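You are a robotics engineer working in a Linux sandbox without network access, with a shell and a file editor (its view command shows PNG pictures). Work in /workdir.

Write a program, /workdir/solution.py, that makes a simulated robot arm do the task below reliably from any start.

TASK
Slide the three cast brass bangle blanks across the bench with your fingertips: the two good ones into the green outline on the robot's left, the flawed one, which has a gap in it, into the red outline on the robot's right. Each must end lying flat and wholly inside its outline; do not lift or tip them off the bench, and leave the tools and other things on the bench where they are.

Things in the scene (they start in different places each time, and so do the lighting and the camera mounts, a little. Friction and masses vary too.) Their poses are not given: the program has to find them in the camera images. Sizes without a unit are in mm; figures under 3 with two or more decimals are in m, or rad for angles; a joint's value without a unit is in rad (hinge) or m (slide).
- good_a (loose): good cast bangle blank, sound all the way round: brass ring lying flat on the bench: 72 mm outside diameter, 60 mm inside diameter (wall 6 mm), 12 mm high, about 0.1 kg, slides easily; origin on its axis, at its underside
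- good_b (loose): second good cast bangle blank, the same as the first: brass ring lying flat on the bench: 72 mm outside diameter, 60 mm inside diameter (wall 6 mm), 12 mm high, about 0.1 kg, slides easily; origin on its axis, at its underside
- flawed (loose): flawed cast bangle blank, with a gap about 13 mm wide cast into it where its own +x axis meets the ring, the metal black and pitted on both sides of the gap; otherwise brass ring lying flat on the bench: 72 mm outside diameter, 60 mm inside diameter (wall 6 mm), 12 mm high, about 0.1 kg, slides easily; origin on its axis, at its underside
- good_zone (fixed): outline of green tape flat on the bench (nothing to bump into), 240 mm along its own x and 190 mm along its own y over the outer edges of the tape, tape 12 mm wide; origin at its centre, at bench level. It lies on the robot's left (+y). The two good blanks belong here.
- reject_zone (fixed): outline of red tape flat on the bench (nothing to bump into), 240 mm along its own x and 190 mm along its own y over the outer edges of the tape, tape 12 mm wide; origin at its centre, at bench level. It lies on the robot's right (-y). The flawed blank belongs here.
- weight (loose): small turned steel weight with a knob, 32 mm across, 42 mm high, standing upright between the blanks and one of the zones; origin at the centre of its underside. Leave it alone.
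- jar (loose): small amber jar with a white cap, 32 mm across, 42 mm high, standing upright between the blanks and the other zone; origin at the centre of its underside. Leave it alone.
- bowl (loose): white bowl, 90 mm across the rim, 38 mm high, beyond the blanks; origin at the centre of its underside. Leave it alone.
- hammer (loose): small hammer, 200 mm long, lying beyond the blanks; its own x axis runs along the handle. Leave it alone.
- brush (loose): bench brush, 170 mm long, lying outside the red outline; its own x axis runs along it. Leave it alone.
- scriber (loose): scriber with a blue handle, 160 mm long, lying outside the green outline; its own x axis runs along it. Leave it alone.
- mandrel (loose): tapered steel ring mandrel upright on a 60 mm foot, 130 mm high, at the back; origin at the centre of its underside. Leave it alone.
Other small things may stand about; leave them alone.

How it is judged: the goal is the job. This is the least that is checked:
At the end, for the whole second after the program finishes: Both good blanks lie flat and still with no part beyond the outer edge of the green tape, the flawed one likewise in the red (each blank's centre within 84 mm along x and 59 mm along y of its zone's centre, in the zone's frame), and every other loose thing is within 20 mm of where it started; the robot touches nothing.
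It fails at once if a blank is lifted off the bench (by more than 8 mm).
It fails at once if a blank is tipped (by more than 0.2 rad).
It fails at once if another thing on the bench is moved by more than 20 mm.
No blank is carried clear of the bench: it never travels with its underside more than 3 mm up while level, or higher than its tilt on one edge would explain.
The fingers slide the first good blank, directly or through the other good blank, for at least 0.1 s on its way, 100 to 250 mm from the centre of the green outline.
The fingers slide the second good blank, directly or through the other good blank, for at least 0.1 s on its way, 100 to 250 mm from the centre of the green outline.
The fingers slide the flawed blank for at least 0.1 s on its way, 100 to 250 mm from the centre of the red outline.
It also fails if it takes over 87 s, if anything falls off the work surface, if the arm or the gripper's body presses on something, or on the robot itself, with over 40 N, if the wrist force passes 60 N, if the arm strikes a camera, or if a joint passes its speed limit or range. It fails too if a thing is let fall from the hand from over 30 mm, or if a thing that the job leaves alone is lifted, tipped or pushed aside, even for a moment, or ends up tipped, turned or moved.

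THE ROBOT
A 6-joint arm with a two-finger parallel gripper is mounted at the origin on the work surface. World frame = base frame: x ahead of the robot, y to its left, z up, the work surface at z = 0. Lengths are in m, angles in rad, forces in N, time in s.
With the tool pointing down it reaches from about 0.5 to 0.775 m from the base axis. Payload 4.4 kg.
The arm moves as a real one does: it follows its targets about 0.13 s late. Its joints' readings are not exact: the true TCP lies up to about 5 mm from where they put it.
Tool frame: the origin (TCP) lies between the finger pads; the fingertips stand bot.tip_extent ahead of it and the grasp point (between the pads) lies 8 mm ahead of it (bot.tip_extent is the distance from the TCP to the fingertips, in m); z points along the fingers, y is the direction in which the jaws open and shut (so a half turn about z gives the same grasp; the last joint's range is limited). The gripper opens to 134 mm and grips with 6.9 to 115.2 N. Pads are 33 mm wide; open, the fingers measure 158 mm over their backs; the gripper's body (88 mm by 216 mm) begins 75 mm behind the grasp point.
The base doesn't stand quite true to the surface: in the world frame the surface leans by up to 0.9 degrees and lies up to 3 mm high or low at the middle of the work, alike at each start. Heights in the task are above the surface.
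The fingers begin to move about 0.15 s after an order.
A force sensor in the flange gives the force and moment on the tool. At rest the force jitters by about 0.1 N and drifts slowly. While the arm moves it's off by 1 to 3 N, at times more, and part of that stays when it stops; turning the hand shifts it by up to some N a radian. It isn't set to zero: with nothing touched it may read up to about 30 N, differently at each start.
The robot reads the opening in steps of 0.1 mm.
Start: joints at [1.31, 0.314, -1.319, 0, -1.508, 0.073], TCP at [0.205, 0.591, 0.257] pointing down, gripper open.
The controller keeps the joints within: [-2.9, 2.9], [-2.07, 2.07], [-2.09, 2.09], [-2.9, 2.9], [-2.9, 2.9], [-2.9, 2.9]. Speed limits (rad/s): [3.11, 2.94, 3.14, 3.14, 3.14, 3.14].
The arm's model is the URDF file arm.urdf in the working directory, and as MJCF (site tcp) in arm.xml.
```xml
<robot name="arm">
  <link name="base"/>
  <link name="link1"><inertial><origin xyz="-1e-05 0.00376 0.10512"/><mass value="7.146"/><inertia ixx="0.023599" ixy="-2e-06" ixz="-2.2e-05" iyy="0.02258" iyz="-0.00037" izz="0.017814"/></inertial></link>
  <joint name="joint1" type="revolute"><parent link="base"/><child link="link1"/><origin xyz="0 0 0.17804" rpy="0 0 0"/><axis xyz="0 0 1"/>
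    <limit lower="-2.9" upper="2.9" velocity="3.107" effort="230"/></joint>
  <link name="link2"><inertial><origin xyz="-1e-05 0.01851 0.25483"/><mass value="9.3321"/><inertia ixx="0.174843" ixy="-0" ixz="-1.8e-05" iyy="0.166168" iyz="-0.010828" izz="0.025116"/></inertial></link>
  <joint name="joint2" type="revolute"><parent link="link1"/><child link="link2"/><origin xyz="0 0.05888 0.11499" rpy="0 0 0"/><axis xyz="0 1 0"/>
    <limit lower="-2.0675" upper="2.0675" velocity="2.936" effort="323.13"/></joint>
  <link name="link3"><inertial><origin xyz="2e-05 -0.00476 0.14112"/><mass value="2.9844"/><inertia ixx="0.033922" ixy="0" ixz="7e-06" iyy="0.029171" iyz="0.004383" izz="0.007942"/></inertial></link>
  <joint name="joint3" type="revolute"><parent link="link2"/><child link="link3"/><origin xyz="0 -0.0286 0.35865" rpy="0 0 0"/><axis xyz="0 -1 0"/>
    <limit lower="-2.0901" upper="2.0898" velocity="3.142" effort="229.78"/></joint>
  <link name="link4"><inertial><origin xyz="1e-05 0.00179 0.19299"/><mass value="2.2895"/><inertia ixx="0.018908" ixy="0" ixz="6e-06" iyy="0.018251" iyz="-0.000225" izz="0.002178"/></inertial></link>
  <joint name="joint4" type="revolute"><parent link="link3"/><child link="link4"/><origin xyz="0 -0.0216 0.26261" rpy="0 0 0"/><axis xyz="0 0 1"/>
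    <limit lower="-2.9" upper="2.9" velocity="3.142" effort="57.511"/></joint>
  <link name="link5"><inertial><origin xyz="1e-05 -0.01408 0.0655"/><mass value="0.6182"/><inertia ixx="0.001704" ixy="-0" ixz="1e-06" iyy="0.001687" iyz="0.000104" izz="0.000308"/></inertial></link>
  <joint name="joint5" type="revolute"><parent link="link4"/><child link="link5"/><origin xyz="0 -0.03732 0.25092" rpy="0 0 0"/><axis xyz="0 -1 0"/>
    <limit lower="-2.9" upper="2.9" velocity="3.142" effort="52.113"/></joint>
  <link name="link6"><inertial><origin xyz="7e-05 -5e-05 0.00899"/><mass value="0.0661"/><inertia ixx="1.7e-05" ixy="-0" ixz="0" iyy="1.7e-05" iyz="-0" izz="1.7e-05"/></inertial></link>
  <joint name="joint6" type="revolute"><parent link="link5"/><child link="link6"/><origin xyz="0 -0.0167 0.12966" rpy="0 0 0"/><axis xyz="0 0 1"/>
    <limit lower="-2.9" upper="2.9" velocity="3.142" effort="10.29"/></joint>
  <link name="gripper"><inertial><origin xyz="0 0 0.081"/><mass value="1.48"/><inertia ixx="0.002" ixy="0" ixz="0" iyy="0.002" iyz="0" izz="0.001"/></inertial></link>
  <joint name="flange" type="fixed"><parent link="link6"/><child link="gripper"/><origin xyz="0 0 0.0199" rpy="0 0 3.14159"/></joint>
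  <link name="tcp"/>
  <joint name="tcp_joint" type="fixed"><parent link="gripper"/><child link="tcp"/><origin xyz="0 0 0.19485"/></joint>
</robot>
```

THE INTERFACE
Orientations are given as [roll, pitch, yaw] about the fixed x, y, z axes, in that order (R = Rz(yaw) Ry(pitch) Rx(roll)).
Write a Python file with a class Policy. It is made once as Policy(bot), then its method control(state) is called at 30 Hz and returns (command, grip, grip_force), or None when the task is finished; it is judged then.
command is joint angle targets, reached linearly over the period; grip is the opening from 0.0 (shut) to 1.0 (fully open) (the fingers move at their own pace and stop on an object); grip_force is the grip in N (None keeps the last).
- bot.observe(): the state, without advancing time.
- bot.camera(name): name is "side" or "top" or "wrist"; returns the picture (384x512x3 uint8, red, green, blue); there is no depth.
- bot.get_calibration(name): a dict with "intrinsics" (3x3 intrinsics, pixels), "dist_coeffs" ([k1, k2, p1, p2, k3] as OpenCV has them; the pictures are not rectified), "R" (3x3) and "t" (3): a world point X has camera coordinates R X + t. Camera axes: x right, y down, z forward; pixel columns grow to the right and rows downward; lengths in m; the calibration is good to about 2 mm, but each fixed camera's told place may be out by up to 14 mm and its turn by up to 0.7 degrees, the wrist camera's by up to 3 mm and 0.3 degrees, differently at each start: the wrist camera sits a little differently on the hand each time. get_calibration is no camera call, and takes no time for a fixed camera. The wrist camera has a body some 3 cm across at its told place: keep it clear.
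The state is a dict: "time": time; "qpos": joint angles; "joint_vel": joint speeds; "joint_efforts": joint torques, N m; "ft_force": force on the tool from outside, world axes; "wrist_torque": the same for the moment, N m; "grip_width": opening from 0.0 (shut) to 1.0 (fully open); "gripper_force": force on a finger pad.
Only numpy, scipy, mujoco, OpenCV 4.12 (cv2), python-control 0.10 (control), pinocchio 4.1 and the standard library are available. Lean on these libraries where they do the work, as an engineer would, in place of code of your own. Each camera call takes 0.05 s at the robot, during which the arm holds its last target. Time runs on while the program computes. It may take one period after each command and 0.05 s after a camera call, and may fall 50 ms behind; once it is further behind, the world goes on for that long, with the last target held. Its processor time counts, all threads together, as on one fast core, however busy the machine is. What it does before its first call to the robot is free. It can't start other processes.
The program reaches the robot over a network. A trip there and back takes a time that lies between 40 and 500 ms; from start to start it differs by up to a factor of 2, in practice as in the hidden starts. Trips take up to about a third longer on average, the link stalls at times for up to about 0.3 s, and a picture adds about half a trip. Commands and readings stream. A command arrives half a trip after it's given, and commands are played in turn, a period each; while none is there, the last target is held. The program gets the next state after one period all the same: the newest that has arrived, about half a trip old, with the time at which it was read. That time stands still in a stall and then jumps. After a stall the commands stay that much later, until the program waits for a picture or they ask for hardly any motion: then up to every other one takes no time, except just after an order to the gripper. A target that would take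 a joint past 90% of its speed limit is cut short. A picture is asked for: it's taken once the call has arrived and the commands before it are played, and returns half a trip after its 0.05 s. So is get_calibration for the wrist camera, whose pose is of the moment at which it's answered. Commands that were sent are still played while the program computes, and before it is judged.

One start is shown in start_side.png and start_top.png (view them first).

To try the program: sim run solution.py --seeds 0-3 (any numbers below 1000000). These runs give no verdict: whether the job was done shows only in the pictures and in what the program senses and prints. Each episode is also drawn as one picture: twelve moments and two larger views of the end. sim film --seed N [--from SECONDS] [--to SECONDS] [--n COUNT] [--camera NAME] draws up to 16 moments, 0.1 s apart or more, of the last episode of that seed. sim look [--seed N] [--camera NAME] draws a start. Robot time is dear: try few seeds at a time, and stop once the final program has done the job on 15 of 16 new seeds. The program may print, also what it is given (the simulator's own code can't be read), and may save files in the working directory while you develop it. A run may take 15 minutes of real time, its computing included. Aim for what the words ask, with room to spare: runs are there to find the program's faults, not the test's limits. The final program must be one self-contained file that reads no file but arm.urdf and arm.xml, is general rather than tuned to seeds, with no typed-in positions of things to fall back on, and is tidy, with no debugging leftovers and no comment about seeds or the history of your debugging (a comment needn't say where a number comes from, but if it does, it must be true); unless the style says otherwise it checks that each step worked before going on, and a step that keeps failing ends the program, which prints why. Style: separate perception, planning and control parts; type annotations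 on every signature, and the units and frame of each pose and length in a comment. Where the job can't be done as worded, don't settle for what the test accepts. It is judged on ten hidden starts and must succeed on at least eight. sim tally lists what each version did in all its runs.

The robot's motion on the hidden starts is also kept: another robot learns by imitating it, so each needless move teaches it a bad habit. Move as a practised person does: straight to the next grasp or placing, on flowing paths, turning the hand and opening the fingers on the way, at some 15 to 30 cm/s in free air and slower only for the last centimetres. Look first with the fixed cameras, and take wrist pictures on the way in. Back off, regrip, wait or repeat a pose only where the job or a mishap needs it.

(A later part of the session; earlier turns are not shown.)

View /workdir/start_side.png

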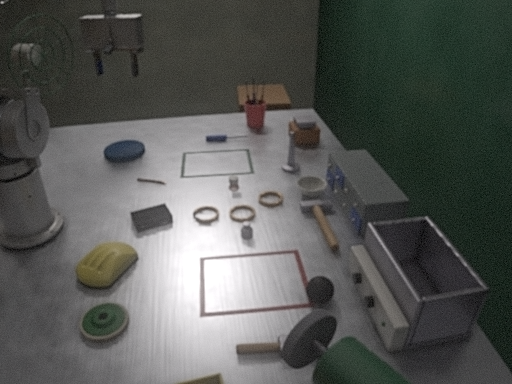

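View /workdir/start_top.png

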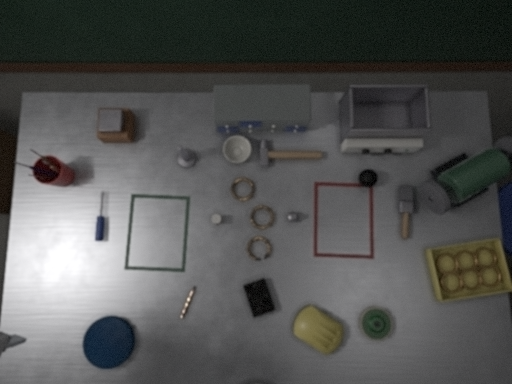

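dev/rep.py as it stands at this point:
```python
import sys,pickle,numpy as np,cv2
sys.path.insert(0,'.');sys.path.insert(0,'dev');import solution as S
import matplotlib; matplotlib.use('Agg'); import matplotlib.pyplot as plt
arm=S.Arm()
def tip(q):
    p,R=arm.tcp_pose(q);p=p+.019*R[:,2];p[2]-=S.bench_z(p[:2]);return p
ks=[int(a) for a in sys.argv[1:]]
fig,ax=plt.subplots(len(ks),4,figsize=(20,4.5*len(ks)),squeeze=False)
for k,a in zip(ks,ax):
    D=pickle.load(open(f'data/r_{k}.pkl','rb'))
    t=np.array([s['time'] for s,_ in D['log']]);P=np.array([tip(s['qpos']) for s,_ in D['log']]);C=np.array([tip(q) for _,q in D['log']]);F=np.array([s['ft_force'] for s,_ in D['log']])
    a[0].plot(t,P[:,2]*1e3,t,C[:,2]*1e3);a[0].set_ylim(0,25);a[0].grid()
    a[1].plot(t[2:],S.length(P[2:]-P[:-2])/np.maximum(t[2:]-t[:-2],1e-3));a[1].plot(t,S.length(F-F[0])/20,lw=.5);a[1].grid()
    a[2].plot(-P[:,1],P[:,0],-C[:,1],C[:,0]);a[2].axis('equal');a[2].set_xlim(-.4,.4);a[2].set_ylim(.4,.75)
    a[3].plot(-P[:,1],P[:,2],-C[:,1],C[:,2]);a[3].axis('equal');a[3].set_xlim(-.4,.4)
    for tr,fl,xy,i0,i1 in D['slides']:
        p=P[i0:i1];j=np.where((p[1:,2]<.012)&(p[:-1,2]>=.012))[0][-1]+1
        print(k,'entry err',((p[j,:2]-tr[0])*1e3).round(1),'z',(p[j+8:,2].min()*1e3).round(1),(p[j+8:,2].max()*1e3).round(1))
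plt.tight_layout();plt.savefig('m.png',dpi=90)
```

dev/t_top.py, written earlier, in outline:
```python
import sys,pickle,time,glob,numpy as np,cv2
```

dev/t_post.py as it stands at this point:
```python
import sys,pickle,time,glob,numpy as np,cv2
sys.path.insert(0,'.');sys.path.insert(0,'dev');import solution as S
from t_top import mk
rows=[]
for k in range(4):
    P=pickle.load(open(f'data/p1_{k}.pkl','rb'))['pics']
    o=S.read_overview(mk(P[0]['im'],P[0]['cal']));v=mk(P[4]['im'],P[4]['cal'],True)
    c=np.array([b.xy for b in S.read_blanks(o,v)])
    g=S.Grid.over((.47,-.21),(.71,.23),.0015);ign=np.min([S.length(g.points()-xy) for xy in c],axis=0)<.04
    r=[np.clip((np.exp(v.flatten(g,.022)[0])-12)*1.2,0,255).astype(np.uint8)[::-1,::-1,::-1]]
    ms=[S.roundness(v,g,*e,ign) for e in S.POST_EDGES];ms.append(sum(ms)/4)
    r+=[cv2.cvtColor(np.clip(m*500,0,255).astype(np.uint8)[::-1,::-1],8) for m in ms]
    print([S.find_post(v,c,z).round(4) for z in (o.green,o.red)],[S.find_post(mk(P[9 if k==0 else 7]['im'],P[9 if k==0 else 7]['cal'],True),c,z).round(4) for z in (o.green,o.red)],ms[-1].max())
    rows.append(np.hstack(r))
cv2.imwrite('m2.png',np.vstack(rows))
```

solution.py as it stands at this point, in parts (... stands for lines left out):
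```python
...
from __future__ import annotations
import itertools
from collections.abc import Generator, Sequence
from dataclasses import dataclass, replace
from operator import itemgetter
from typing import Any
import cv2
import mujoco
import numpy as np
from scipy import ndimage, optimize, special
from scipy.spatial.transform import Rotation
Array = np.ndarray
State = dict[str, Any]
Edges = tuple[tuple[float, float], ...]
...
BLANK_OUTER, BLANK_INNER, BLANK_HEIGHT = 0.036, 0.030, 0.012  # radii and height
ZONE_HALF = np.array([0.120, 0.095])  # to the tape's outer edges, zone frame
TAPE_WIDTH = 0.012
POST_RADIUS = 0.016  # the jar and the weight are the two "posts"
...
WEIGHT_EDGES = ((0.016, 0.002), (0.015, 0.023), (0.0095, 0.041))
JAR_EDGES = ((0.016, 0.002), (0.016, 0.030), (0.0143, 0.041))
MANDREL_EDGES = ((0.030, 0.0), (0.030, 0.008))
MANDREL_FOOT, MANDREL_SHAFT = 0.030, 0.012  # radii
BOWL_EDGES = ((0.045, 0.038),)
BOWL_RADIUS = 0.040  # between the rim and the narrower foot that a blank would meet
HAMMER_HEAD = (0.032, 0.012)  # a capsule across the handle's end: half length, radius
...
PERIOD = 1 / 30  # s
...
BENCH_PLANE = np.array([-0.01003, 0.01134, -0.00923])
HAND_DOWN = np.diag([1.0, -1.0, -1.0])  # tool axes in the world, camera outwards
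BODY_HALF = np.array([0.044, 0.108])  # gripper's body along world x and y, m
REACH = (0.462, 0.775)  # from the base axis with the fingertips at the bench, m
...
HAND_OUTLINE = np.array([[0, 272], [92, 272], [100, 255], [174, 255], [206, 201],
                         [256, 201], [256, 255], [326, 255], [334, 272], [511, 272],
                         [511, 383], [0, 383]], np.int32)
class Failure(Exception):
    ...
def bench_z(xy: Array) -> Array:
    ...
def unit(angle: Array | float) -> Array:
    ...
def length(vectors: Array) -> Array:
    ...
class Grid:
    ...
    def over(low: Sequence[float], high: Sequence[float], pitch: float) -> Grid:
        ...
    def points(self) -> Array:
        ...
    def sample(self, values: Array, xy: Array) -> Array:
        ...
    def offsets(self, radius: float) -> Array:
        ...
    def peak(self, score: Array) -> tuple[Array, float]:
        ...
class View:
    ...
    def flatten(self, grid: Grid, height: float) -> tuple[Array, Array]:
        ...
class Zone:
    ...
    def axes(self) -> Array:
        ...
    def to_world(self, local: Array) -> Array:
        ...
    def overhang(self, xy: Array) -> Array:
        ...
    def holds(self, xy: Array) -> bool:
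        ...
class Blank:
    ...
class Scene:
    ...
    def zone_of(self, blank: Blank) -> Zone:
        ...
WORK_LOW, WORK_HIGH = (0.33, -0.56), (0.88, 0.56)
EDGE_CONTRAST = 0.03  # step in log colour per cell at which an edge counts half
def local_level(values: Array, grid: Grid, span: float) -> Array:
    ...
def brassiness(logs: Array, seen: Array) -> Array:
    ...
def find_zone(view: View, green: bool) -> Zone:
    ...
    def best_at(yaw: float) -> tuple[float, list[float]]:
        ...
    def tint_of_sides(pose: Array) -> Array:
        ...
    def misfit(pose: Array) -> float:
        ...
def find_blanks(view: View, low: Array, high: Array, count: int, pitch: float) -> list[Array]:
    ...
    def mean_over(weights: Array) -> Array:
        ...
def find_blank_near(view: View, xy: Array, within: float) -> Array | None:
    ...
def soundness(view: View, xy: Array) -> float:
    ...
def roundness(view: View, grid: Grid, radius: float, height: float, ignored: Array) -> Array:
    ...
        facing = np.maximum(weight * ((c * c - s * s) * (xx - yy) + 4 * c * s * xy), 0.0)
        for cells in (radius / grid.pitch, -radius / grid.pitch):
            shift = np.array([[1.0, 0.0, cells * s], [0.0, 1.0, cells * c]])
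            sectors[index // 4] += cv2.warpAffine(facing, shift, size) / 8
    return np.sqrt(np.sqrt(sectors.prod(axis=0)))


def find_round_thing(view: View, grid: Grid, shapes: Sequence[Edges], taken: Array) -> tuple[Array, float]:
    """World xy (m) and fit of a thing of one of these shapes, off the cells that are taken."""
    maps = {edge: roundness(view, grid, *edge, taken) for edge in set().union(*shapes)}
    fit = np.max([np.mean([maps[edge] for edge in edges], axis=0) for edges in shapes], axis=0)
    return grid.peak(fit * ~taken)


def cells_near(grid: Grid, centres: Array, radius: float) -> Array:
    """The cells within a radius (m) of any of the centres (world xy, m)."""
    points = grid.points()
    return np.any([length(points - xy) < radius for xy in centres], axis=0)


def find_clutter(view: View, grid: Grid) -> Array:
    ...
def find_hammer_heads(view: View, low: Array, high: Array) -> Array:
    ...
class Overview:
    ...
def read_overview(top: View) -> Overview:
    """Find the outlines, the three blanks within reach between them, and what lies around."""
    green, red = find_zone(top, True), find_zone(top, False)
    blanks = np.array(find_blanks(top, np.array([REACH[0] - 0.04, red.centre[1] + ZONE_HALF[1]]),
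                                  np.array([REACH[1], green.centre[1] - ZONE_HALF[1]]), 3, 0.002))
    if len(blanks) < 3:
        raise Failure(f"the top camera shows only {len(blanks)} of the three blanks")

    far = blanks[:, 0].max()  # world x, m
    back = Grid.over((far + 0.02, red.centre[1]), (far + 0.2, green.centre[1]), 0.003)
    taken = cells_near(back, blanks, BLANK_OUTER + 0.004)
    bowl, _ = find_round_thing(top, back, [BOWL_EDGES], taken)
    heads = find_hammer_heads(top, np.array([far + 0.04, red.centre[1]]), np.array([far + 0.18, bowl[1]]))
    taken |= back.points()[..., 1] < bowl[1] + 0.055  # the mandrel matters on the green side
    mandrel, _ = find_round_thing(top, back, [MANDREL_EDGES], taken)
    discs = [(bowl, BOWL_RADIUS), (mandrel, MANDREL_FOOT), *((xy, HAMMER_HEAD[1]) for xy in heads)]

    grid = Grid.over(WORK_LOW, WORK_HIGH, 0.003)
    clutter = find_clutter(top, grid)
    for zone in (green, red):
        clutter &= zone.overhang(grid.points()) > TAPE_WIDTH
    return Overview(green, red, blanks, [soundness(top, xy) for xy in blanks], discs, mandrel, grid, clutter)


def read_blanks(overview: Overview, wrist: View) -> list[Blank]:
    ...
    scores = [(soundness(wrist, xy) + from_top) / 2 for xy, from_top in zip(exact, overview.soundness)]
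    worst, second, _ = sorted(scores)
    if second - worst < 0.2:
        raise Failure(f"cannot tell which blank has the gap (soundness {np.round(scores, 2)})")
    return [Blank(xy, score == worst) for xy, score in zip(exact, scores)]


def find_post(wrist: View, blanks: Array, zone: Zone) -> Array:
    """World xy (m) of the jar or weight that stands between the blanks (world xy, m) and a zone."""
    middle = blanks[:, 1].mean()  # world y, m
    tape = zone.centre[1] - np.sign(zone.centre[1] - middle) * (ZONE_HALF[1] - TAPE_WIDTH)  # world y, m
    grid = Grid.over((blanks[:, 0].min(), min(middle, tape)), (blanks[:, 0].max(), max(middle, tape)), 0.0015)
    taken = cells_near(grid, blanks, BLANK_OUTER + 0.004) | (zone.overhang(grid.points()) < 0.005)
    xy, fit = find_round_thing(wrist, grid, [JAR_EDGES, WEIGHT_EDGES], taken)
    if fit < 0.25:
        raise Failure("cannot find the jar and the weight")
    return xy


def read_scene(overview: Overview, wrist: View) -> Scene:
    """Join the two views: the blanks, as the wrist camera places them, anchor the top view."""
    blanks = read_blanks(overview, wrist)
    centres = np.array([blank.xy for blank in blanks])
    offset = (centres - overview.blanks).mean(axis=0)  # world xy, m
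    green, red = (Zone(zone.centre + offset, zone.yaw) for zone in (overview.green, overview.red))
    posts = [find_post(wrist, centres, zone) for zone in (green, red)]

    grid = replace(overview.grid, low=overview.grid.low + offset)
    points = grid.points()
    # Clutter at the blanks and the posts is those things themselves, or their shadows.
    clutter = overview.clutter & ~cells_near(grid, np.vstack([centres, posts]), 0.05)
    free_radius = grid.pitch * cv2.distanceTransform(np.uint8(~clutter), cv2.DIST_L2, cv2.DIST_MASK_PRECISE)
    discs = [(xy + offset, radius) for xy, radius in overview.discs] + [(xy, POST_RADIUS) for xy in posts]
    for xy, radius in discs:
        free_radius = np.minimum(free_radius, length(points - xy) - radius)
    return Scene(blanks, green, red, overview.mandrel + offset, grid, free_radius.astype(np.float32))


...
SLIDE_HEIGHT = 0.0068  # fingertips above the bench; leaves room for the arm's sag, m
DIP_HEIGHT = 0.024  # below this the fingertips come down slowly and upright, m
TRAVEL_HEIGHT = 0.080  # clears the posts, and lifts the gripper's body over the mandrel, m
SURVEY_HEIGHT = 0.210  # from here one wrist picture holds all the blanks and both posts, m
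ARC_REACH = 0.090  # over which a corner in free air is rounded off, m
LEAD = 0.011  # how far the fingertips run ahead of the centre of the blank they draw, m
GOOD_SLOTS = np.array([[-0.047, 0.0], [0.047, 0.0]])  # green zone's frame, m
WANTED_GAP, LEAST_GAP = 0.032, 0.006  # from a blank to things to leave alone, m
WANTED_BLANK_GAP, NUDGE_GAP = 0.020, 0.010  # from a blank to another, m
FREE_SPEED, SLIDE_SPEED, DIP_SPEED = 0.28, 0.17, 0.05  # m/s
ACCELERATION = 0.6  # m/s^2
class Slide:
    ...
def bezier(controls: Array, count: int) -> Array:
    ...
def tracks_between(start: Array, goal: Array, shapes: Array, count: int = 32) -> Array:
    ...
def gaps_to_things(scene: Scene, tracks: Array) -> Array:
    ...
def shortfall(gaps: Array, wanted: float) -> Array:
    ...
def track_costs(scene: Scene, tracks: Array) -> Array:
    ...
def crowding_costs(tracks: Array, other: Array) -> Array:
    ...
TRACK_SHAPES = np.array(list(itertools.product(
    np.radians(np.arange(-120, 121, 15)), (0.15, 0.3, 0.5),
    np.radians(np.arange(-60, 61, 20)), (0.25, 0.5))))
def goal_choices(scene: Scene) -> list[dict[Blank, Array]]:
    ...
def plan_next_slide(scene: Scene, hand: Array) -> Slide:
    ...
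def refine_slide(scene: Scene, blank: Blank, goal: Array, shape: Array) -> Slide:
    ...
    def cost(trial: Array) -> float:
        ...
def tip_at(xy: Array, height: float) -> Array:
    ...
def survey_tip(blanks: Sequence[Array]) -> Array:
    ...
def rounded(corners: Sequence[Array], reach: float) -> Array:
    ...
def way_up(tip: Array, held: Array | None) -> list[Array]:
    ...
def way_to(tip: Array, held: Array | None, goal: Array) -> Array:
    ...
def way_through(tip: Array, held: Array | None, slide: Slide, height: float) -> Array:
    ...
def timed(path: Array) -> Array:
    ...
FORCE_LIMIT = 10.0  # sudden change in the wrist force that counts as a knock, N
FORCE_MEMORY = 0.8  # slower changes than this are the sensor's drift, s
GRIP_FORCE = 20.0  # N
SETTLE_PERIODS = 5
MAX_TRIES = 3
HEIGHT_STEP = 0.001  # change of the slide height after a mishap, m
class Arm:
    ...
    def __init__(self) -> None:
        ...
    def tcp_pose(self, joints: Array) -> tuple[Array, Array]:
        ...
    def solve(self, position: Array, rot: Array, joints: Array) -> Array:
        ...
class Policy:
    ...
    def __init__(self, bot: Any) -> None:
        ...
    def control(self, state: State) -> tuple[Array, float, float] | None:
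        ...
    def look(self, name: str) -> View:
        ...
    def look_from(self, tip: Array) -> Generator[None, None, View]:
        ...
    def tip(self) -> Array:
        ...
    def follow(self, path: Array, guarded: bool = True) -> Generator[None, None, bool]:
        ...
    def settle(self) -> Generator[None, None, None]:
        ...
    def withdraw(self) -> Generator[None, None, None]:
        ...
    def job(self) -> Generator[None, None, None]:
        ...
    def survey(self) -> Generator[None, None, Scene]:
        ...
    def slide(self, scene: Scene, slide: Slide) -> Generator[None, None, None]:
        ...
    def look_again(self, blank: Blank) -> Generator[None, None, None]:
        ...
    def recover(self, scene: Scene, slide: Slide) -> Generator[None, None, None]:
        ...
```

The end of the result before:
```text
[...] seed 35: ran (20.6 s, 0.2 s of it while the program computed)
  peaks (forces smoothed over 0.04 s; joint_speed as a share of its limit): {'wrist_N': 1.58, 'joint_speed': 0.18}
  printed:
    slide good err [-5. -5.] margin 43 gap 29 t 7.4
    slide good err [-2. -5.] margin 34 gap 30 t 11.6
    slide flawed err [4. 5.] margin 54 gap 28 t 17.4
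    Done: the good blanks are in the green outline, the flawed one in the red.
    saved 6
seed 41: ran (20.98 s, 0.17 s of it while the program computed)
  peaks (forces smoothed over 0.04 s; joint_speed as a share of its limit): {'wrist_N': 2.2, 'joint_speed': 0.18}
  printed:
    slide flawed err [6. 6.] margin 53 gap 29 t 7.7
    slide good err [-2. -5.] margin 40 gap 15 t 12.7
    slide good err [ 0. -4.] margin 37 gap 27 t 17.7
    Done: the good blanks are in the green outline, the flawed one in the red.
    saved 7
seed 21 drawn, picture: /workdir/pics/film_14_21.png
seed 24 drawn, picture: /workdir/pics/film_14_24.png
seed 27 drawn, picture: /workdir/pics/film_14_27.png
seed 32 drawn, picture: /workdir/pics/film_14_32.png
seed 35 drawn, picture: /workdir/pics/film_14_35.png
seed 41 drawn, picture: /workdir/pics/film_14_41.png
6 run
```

```bash
cd /workdir; cat > dev/chk.py <<'E'
import sys,pickle,numpy as np,cv2
sys.path.insert(0,'.');sys.path.insert(0,'dev');import solution as S
np.set_printoptions(precision=2,suppress=True,linewidth=220)
rows=[]
for k in [int(a) for a in sys.argv[1:]]:
    D=pickle.load(open(f'data/r_{k}.pkl','rb'));top,wr=[S.View(**D['views'][i][1]) for i in (0,1)]
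    o=S.read_overview(top);bl=S.read_blanks(o,wr);c=np.array([b.xy for b in bl]);off=(c-o.blanks).mean(0)
    fits=[];orig=S.find_round_thing
    def spy(v,g,sh,taken):
        xy,f=orig(v,g,sh,taken);maps={e:S.roundness(v,g,*e,taken) for e in set().union(*sh)}
        m=np.max([np.mean([maps[e] for e in es],0) for es in sh],0)*~taken*(S.length(g.points()-xy)>.02)
        fits.append((round(f,2),round(float(m.max()),2)));return xy,f
    S.find_round_thing=spy
    posts=[S.find_post(wr,c,S.Zone(z.centre+off,z.yaw)) for z in (o.green,o.red)];S.find_round_thing=orig
    print(k,'posts(fit,rival)',fits,'sound',np.array([S.soundness(wr,x) for x in c]),np.array(o.soundness),'spread',np.ptp(c-o.blanks,axis=0)*1e3,'near',c[:,0].min().round(3))
    im=cv2.resize(wr.image[:280],None,fx=1.4,fy=1.4,interpolation=cv2.INTER_CUBIC)
    def circ(xy,r,h,col):
        P=np.c_[xy+r*S.unit(np.linspace(0,6.283,24)),np.full(24,S.bench_z(xy)+h)]
        for u in cv2.projectPoints(P,cv2.Rodrigues(wr.rot)[0],wr.shift,wr.intrinsics,wr.distortion)[0][:,0]: cv2.circle(im,tuple(np.int32((u+.5)*1.4)),1,col,-1)
    for b in bl: circ(b.xy,.033,.012,(255,0,0) if b.flawed else (0,255,0))
    for p in posts: circ(p,.016,0,(0,255,255))
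    f=lambda a:cv2.resize(a[115:311,90:430],None,fx=2,fy=2,interpolation=cv2.INTER_CUBIC)
    a,b=f(top.image),f(D['end_top']);g=lambda x:np.clip(x*(128/np.median(x)),0,255).astype(np.uint8)
    a,b=g(a),g(b);d=np.stack([a.mean(-1),b.mean(-1),b.mean(-1)],-1).astype(np.uint8)
    rows.append(np.hstack([im,b[:,:620],d[:,:620]])[...,::-1])
cv2.imwrite('m2.png',np.vstack(rows))
E
python dev/chk.py 2 3 4 5 6 7; python dev/rep.py 2 3 4 5 6 7 2>/dev/null;  python dev/rep.py 4 5 7 >/dev/null 2>&1
```

View /workdir/m2.png

View /workdir/m.png

```text
2 posts(fit,rival) [(0.55, 0.44), (0.61, 0.29)] sound [0.88 0.92 0.15] [ 0.66  0.61 -0.23] spread [0.  0.7] near 0.496
3 posts(fit,rival) [(0.62, 0.48), (0.61, 0.34)] sound [0.92 0.88 0.32] [ 0.7   0.67 -0.03] spread [1.4 2.8] near 0.497
4 posts(fit,rival) [(0.53, 0.38), (0.67, 0.36)] sound [0.89 0.96 0.22] [ 0.68  0.74 -0.11] spread [1.4 1.4] near 0.487
5 posts(fit,rival) [(0.6, 0.29), (0.46, 0.33)] sound [0.87 0.88 0.26] [ 0.8   0.75 -0.29] spread [0.7 0.7] near 0.494
6 posts(fit,rival) [(0.7, 0.37), (0.49, 0.31)] sound [0.92 0.92 0.15] [ 0.55  0.56 -0.37] spread [4.2 2.1] near 0.493
7 posts(fit,rival) [(0.61, 0.46), (0.5, 0.27)] sound [0.9  0.24 0.91] [ 0.52 -0.17  0.32] spread [0.7 1.4] near 0.485
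2 entry err [ 0.5 -0.1] z 4.9 6.8
2 entry err [ 1.4 -0.7] z 4.8 7.1
2 entry err [ 0.3 -0.2] z 4.6 7.1
3 entry err [ 0.3 -0.4] z 4.4 7.0
3 entry err [1.1 0.3] z 4.8 7.3
3 entry err [-0.3  0.7] z 3.0 8.3
4 entry err [0.5 0. ] z 4.6 6.4
4 entry err [0.8 0. ] z 4.3 7.6
4 entry err [-0.1  0.7] z 2.3 7.2
5 entry err [ 0.5 -0.2] z 4.4 7.3
5 entry err [0.6 0.3] z 3.1 8.7
5 entry err [1.  0.1] z 4.5 7.2
6 entry err [ 0.6 -0.3] z 3.5 8.4
6 entry err [0.2 0.5] z 4.5 6.7
6 entry err [-0.4 -0.1] z 2.5 7.4
7 entry err [ 0.6 -0.1] z 5.2 6.4
7 entry err [ 0.8 -0.1] z 2.8 8.6
7 entry err [0.1 0.7] z 2.7 7.8
```

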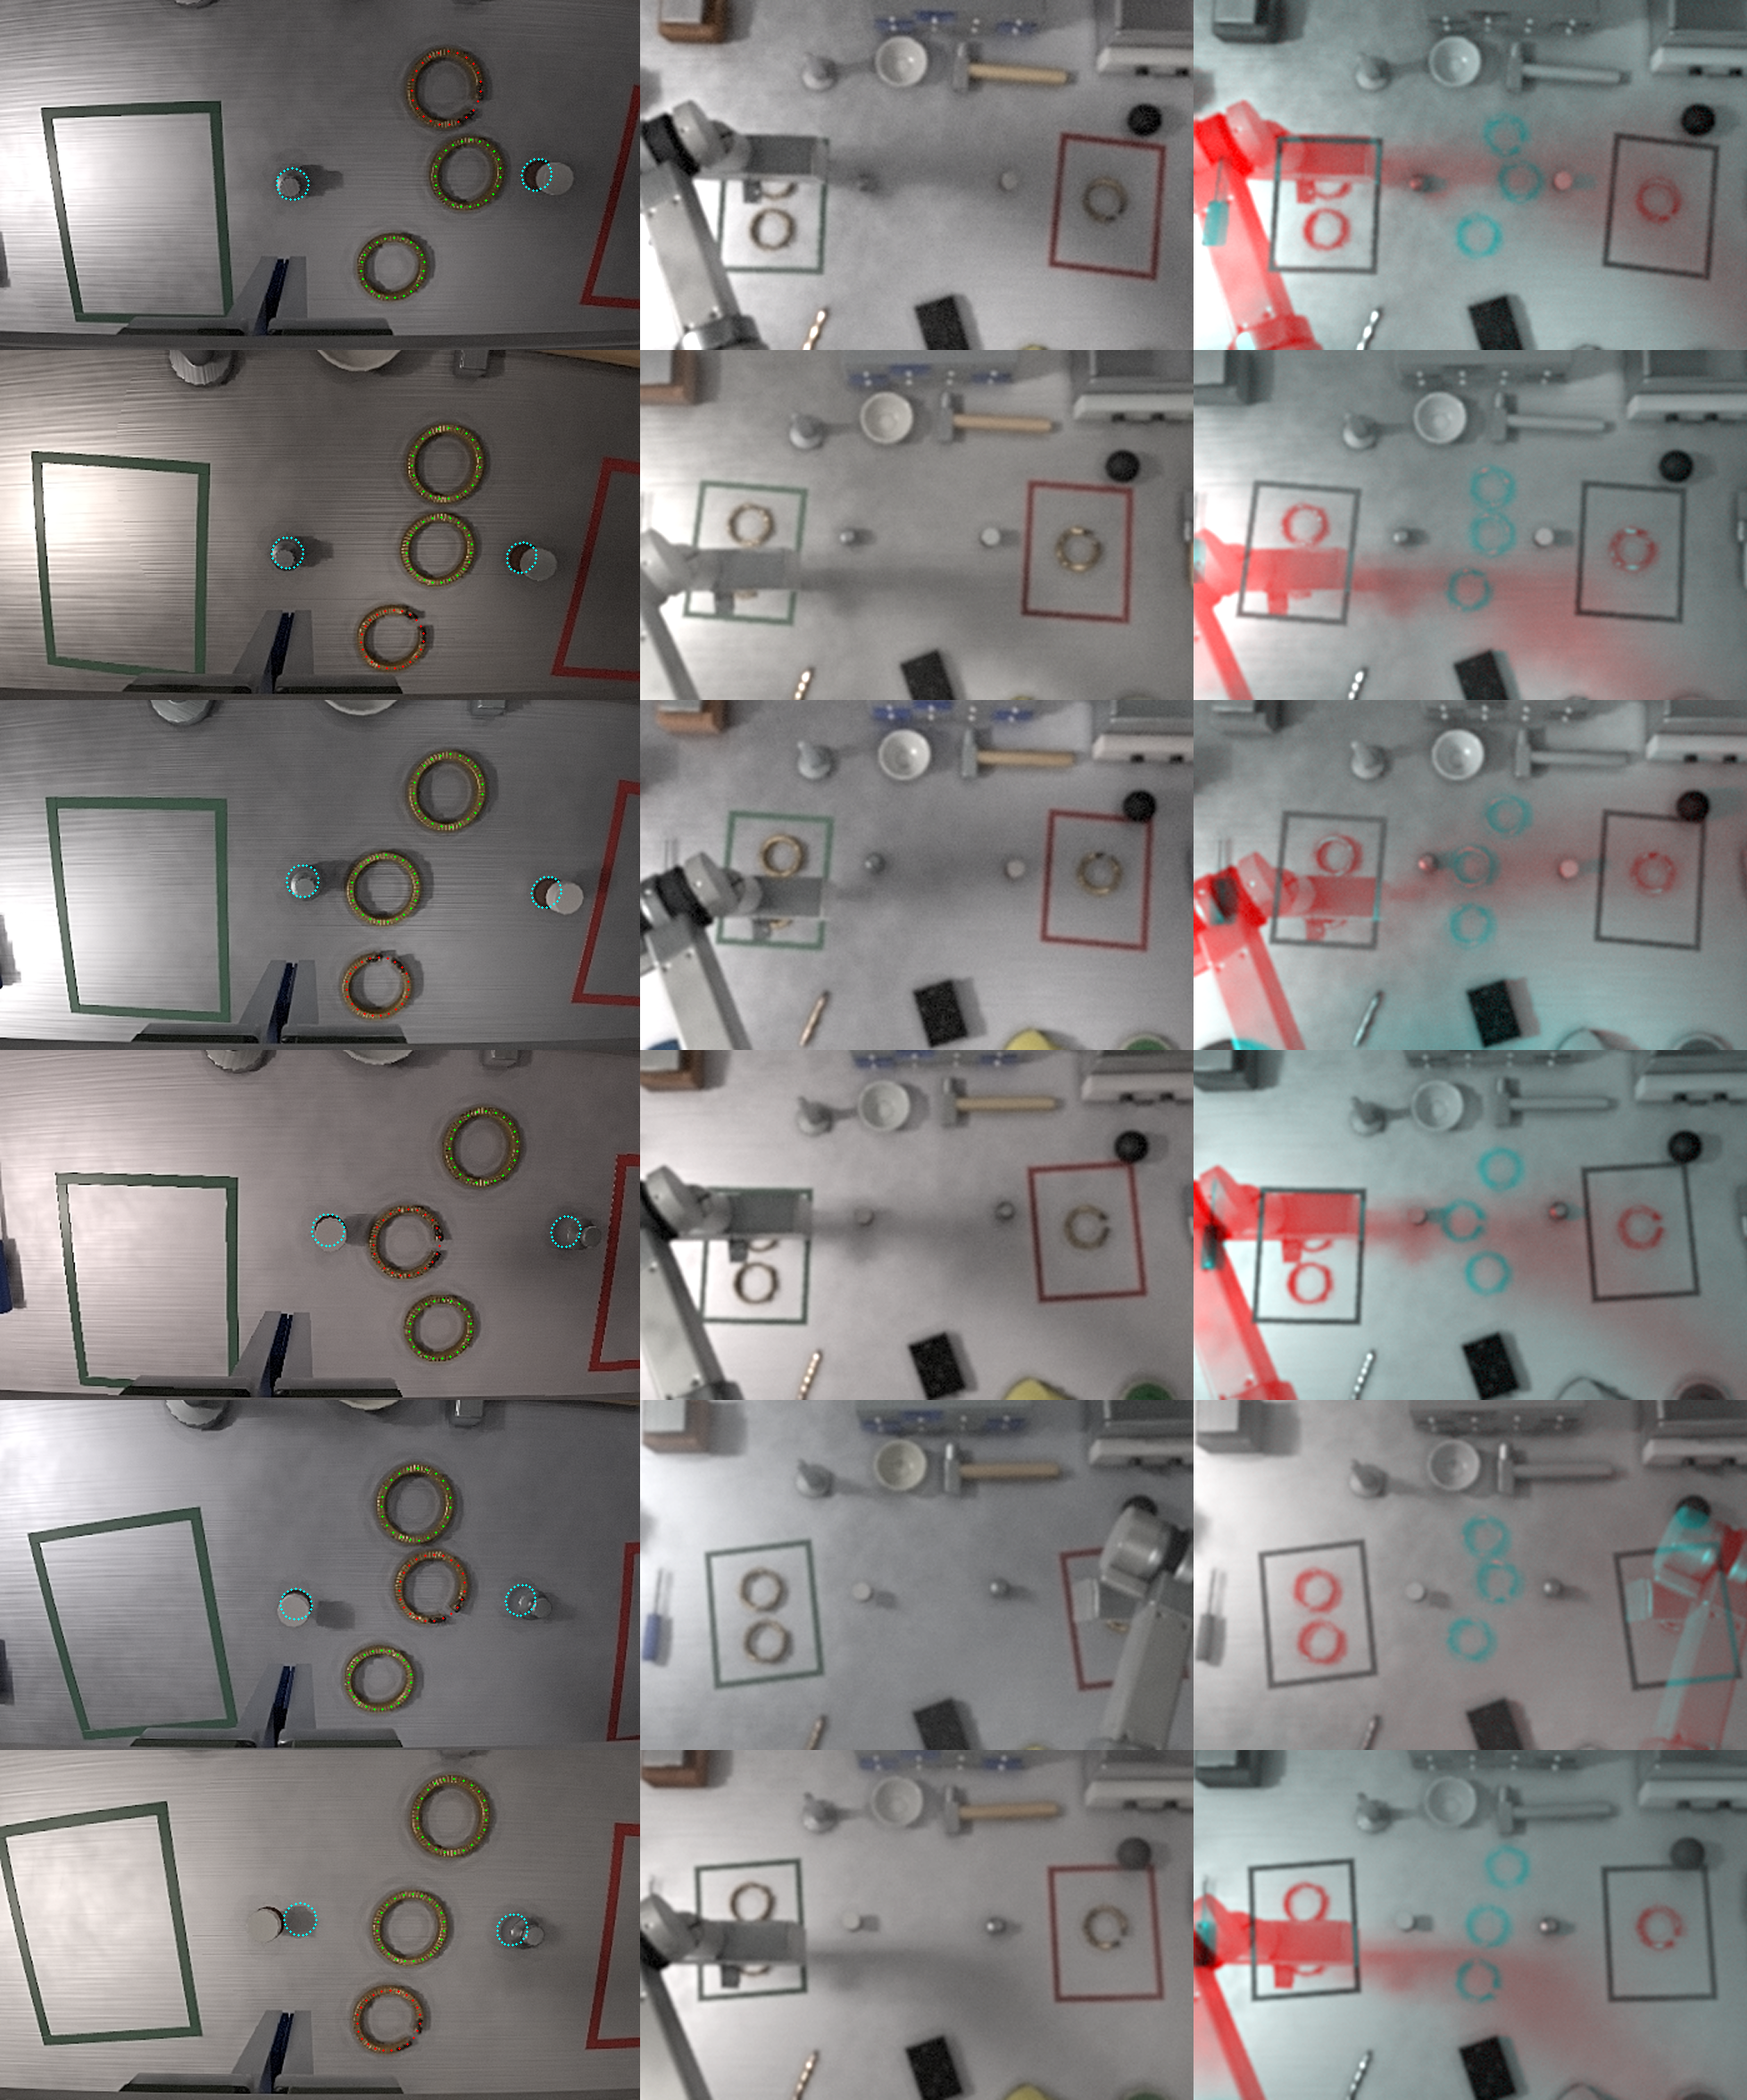

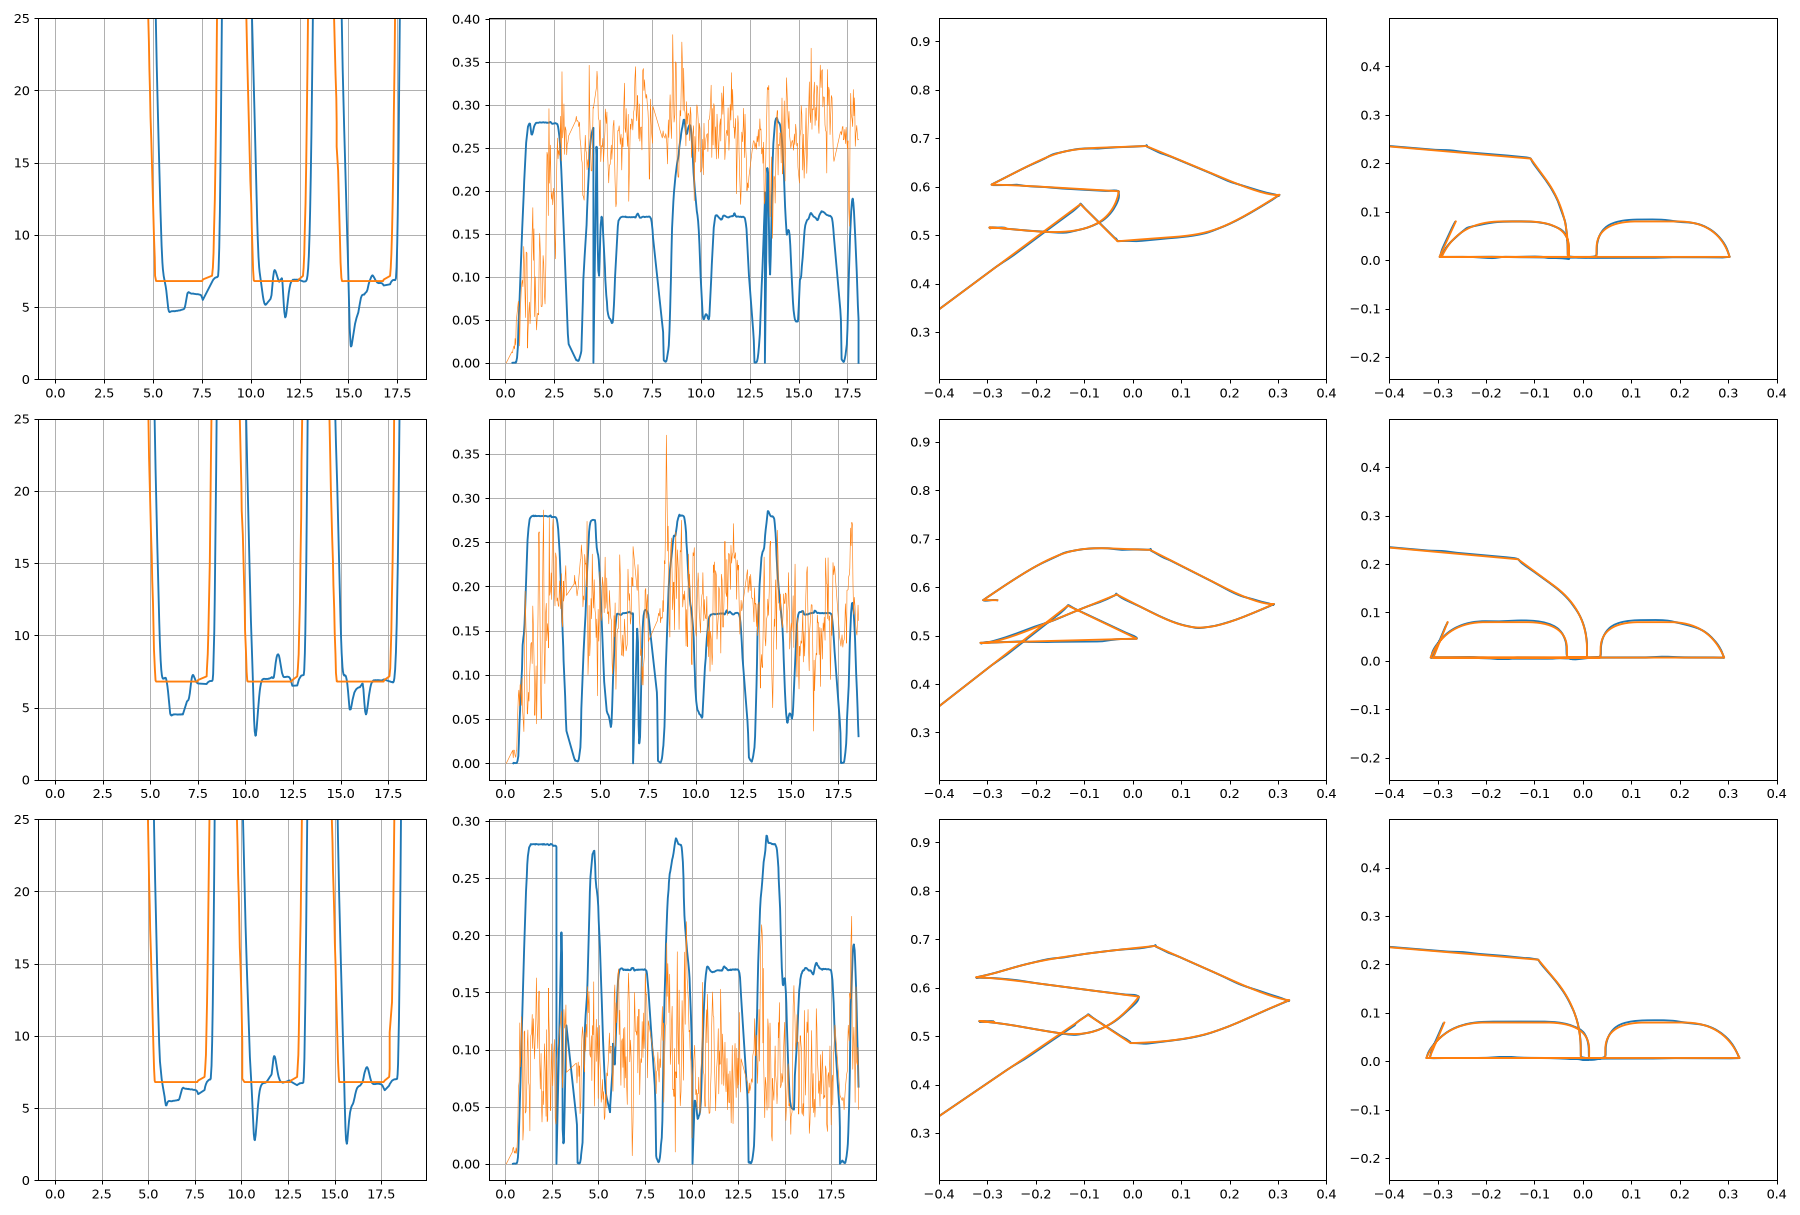

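```bash
cd /workdir; python - <<'E'
s=open('solution.py').read()
def rep(a,b):
    global s
    assert s.count(a)==1,a
    s=s.replace(a,b)
def cut(a,b,new):
    global s
    i=s.index(a);j=s.index(b,i) if b else len(s);s=s[:i]+new+s[j:]
cut("def find_round_thing(","def cells_near(",'''def shape_fit(view: View, grid: Grid, edges: Edges, taken: Array) -> Array:
    """Map of how well a thing that shows all these round edges (m) fits, off the cells that are taken."""
    return np.prod([roundness(view, grid, *edge, taken) for edge in edges], axis=0) ** (1 / len(edges)) * ~taken


''')
rep("find_round_thing(top, back, [BOWL_EDGES], taken)","back.peak(shape_fit(top, back, BOWL_EDGES, taken))")
rep("find_round_thing(top, back, [MANDREL_EDGES], taken)","back.peak(shape_fit(top, back, MANDREL_EDGES, taken))")
cut("def find_post(","def read_scene(",'''def post_fit(wrist: View, blanks: Array, zone: Zone) -> tuple[Grid, Array]:
    """Map of how well the jar or the weight fits between the blanks (world xy, m) and a zone."""
    middle = blanks[:, 1].mean()  # world y, m
    tape = zone.centre[1] - np.sign(zone.centre[1] - middle) * (ZONE_HALF[1] - TAPE_WIDTH)  # world y, m
    grid = Grid.over((blanks[:, 0].min(), min(middle, tape)), (blanks[:, 0].max(), max(middle, tape)), 0.0015)
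    taken = cells_near(grid, blanks, BLANK_OUTER + 0.004) | (zone.overhang(grid.points()) < 0.005)
    # The jar's shadow can be as round as the jar, but it is darker than the bench and the cap is not.
    grey = wrist.flatten(grid, JAR_EDGES[-1][1])[0].mean(axis=-1)
    lightness = cv2.GaussianBlur(grey, (0, 0), 3.0) - local_level(grey, grid, 0.09)
    jar = shape_fit(wrist, grid, JAR_EDGES, taken) * np.interp(lightness, (-0.25, -0.05), (0.5, 1.0))
    return grid, np.maximum(jar, shape_fit(wrist, grid, WEIGHT_EDGES, taken))


def find_post(wrist: View, blanks: Array, zone: Zone) -> list[Array]:
    """World xy (m) of the post between the blanks (world xy, m) and a zone; two places if in doubt."""
    grid, fit = post_fit(wrist, blanks, zone)
    xy, best = grid.peak(fit)
    if best < 0.25:
        raise Failure("cannot find the jar and the weight")
    rival_xy, rival = grid.peak(fit * (length(grid.points() - xy) > POST_RADIUS))
    return [xy, rival_xy] if rival > 0.85 * best else [xy]


''')
rep("posts = [find_post(wrist, centres, zone) for zone in (green, red)]","posts = find_post(wrist, centres, green) + find_post(wrist, centres, red)")
open('solution.py','w').write(s)
E
cat > dev/t_post.py <<'E'
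import sys,pickle,glob,numpy as np,cv2
sys.path.insert(0,'.');sys.path.insert(0,'dev');import solution as S
from t_top import mk
def data():
    for k in range(4):
        P=pickle.load(open(f'data/p1_{k}.pkl','rb'))['pics'];yield f'p{k}',mk(P[0]['im'],P[0]['cal']),mk(P[4]['im'],P[4]['cal'],True)
    for k in range(len(glob.glob('data/r_*'))):
        D=pickle.load(open(f'data/r_{k}.pkl','rb'));yield (k,*[S.View(**D['views'][i][1]) for i in (0,1)])
out=[]
for k,top,wr in data():
    o=S.read_overview(top);c=np.array([b.xy for b in S.read_blanks(o,wr)]);off=(c-o.blanks).mean(0);r=[]
    for z in (o.green,o.red):
        g,f=S.post_fit(wr,c,S.Zone(z.centre+off,z.yaw));xy,b=g.peak(f);xy2,b2=g.peak(f*(S.length(g.points()-xy)>.016));r.append((xy.round(3).tolist(),round(b,2),round(b2/b,2)))
        G=S.Grid.over(xy-.05,xy+.05,.0005);im=np.exp(wr.flatten(G,0.002)[0])-12;im=np.clip(im*140/np.median(im),0,255).astype(np.uint8)[:200,:200].copy()
        cv2.circle(im,(100,100),32,(0,255,255),1);cv2.circle(im,tuple(np.int32((xy2-G.low)/.0005)[::-1]),2,(255,0,0),-1);out.append(im[::-1,::-1,::-1])
    print(k,r)
while len(out)%8: out.append(out[0]*0)
cv2.imwrite('m.png',np.vstack([np.hstack(out[i:i+8]) for i in range(0,len(out),8)]))
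E
python dev/t_post.py
```

View /workdir/m.png

```text
p0 [([0.581, 0.136], 0.6, 0.49), ([0.584, -0.134], 0.61, 0.36)]
p1 [([0.596, 0.116], 0.59, 0.71), ([0.585, -0.132], 0.66, 0.39)]
p2 [([0.589, 0.112], 0.66, 0.55), ([0.586, -0.115], 0.45, 0.67)]
p3 [([0.581, 0.129], 0.55, 0.68), ([0.593, -0.133], 0.62, 0.53)]
0 [([0.574, 0.123], 0.61, 0.52), ([0.578, -0.124], 0.64, 0.35)]
1 [([0.584, 0.119], 0.57, 0.69), ([0.581, -0.14], 0.63, 0.39)]
2 [([0.582, 0.129], 0.54, 0.79), ([0.594, -0.121], 0.61, 0.47)]
3 [([0.587, 0.118], 0.62, 0.76), ([0.584, -0.125], 0.61, 0.46)]
4 [([0.597, 0.11], 0.53, 0.67), ([0.588, -0.143], 0.66, 0.38)]
5 [([0.596, 0.11], 0.59, 0.48), ([0.597, -0.137], 0.45, 0.6)]
6 [([0.571, 0.118], 0.68, 0.52), ([0.577, -0.115], 0.48, 0.71)]
7 [([0.587, 0.097], 0.5, 0.93), ([0.577, -0.122], 0.48, 0.7)]
```

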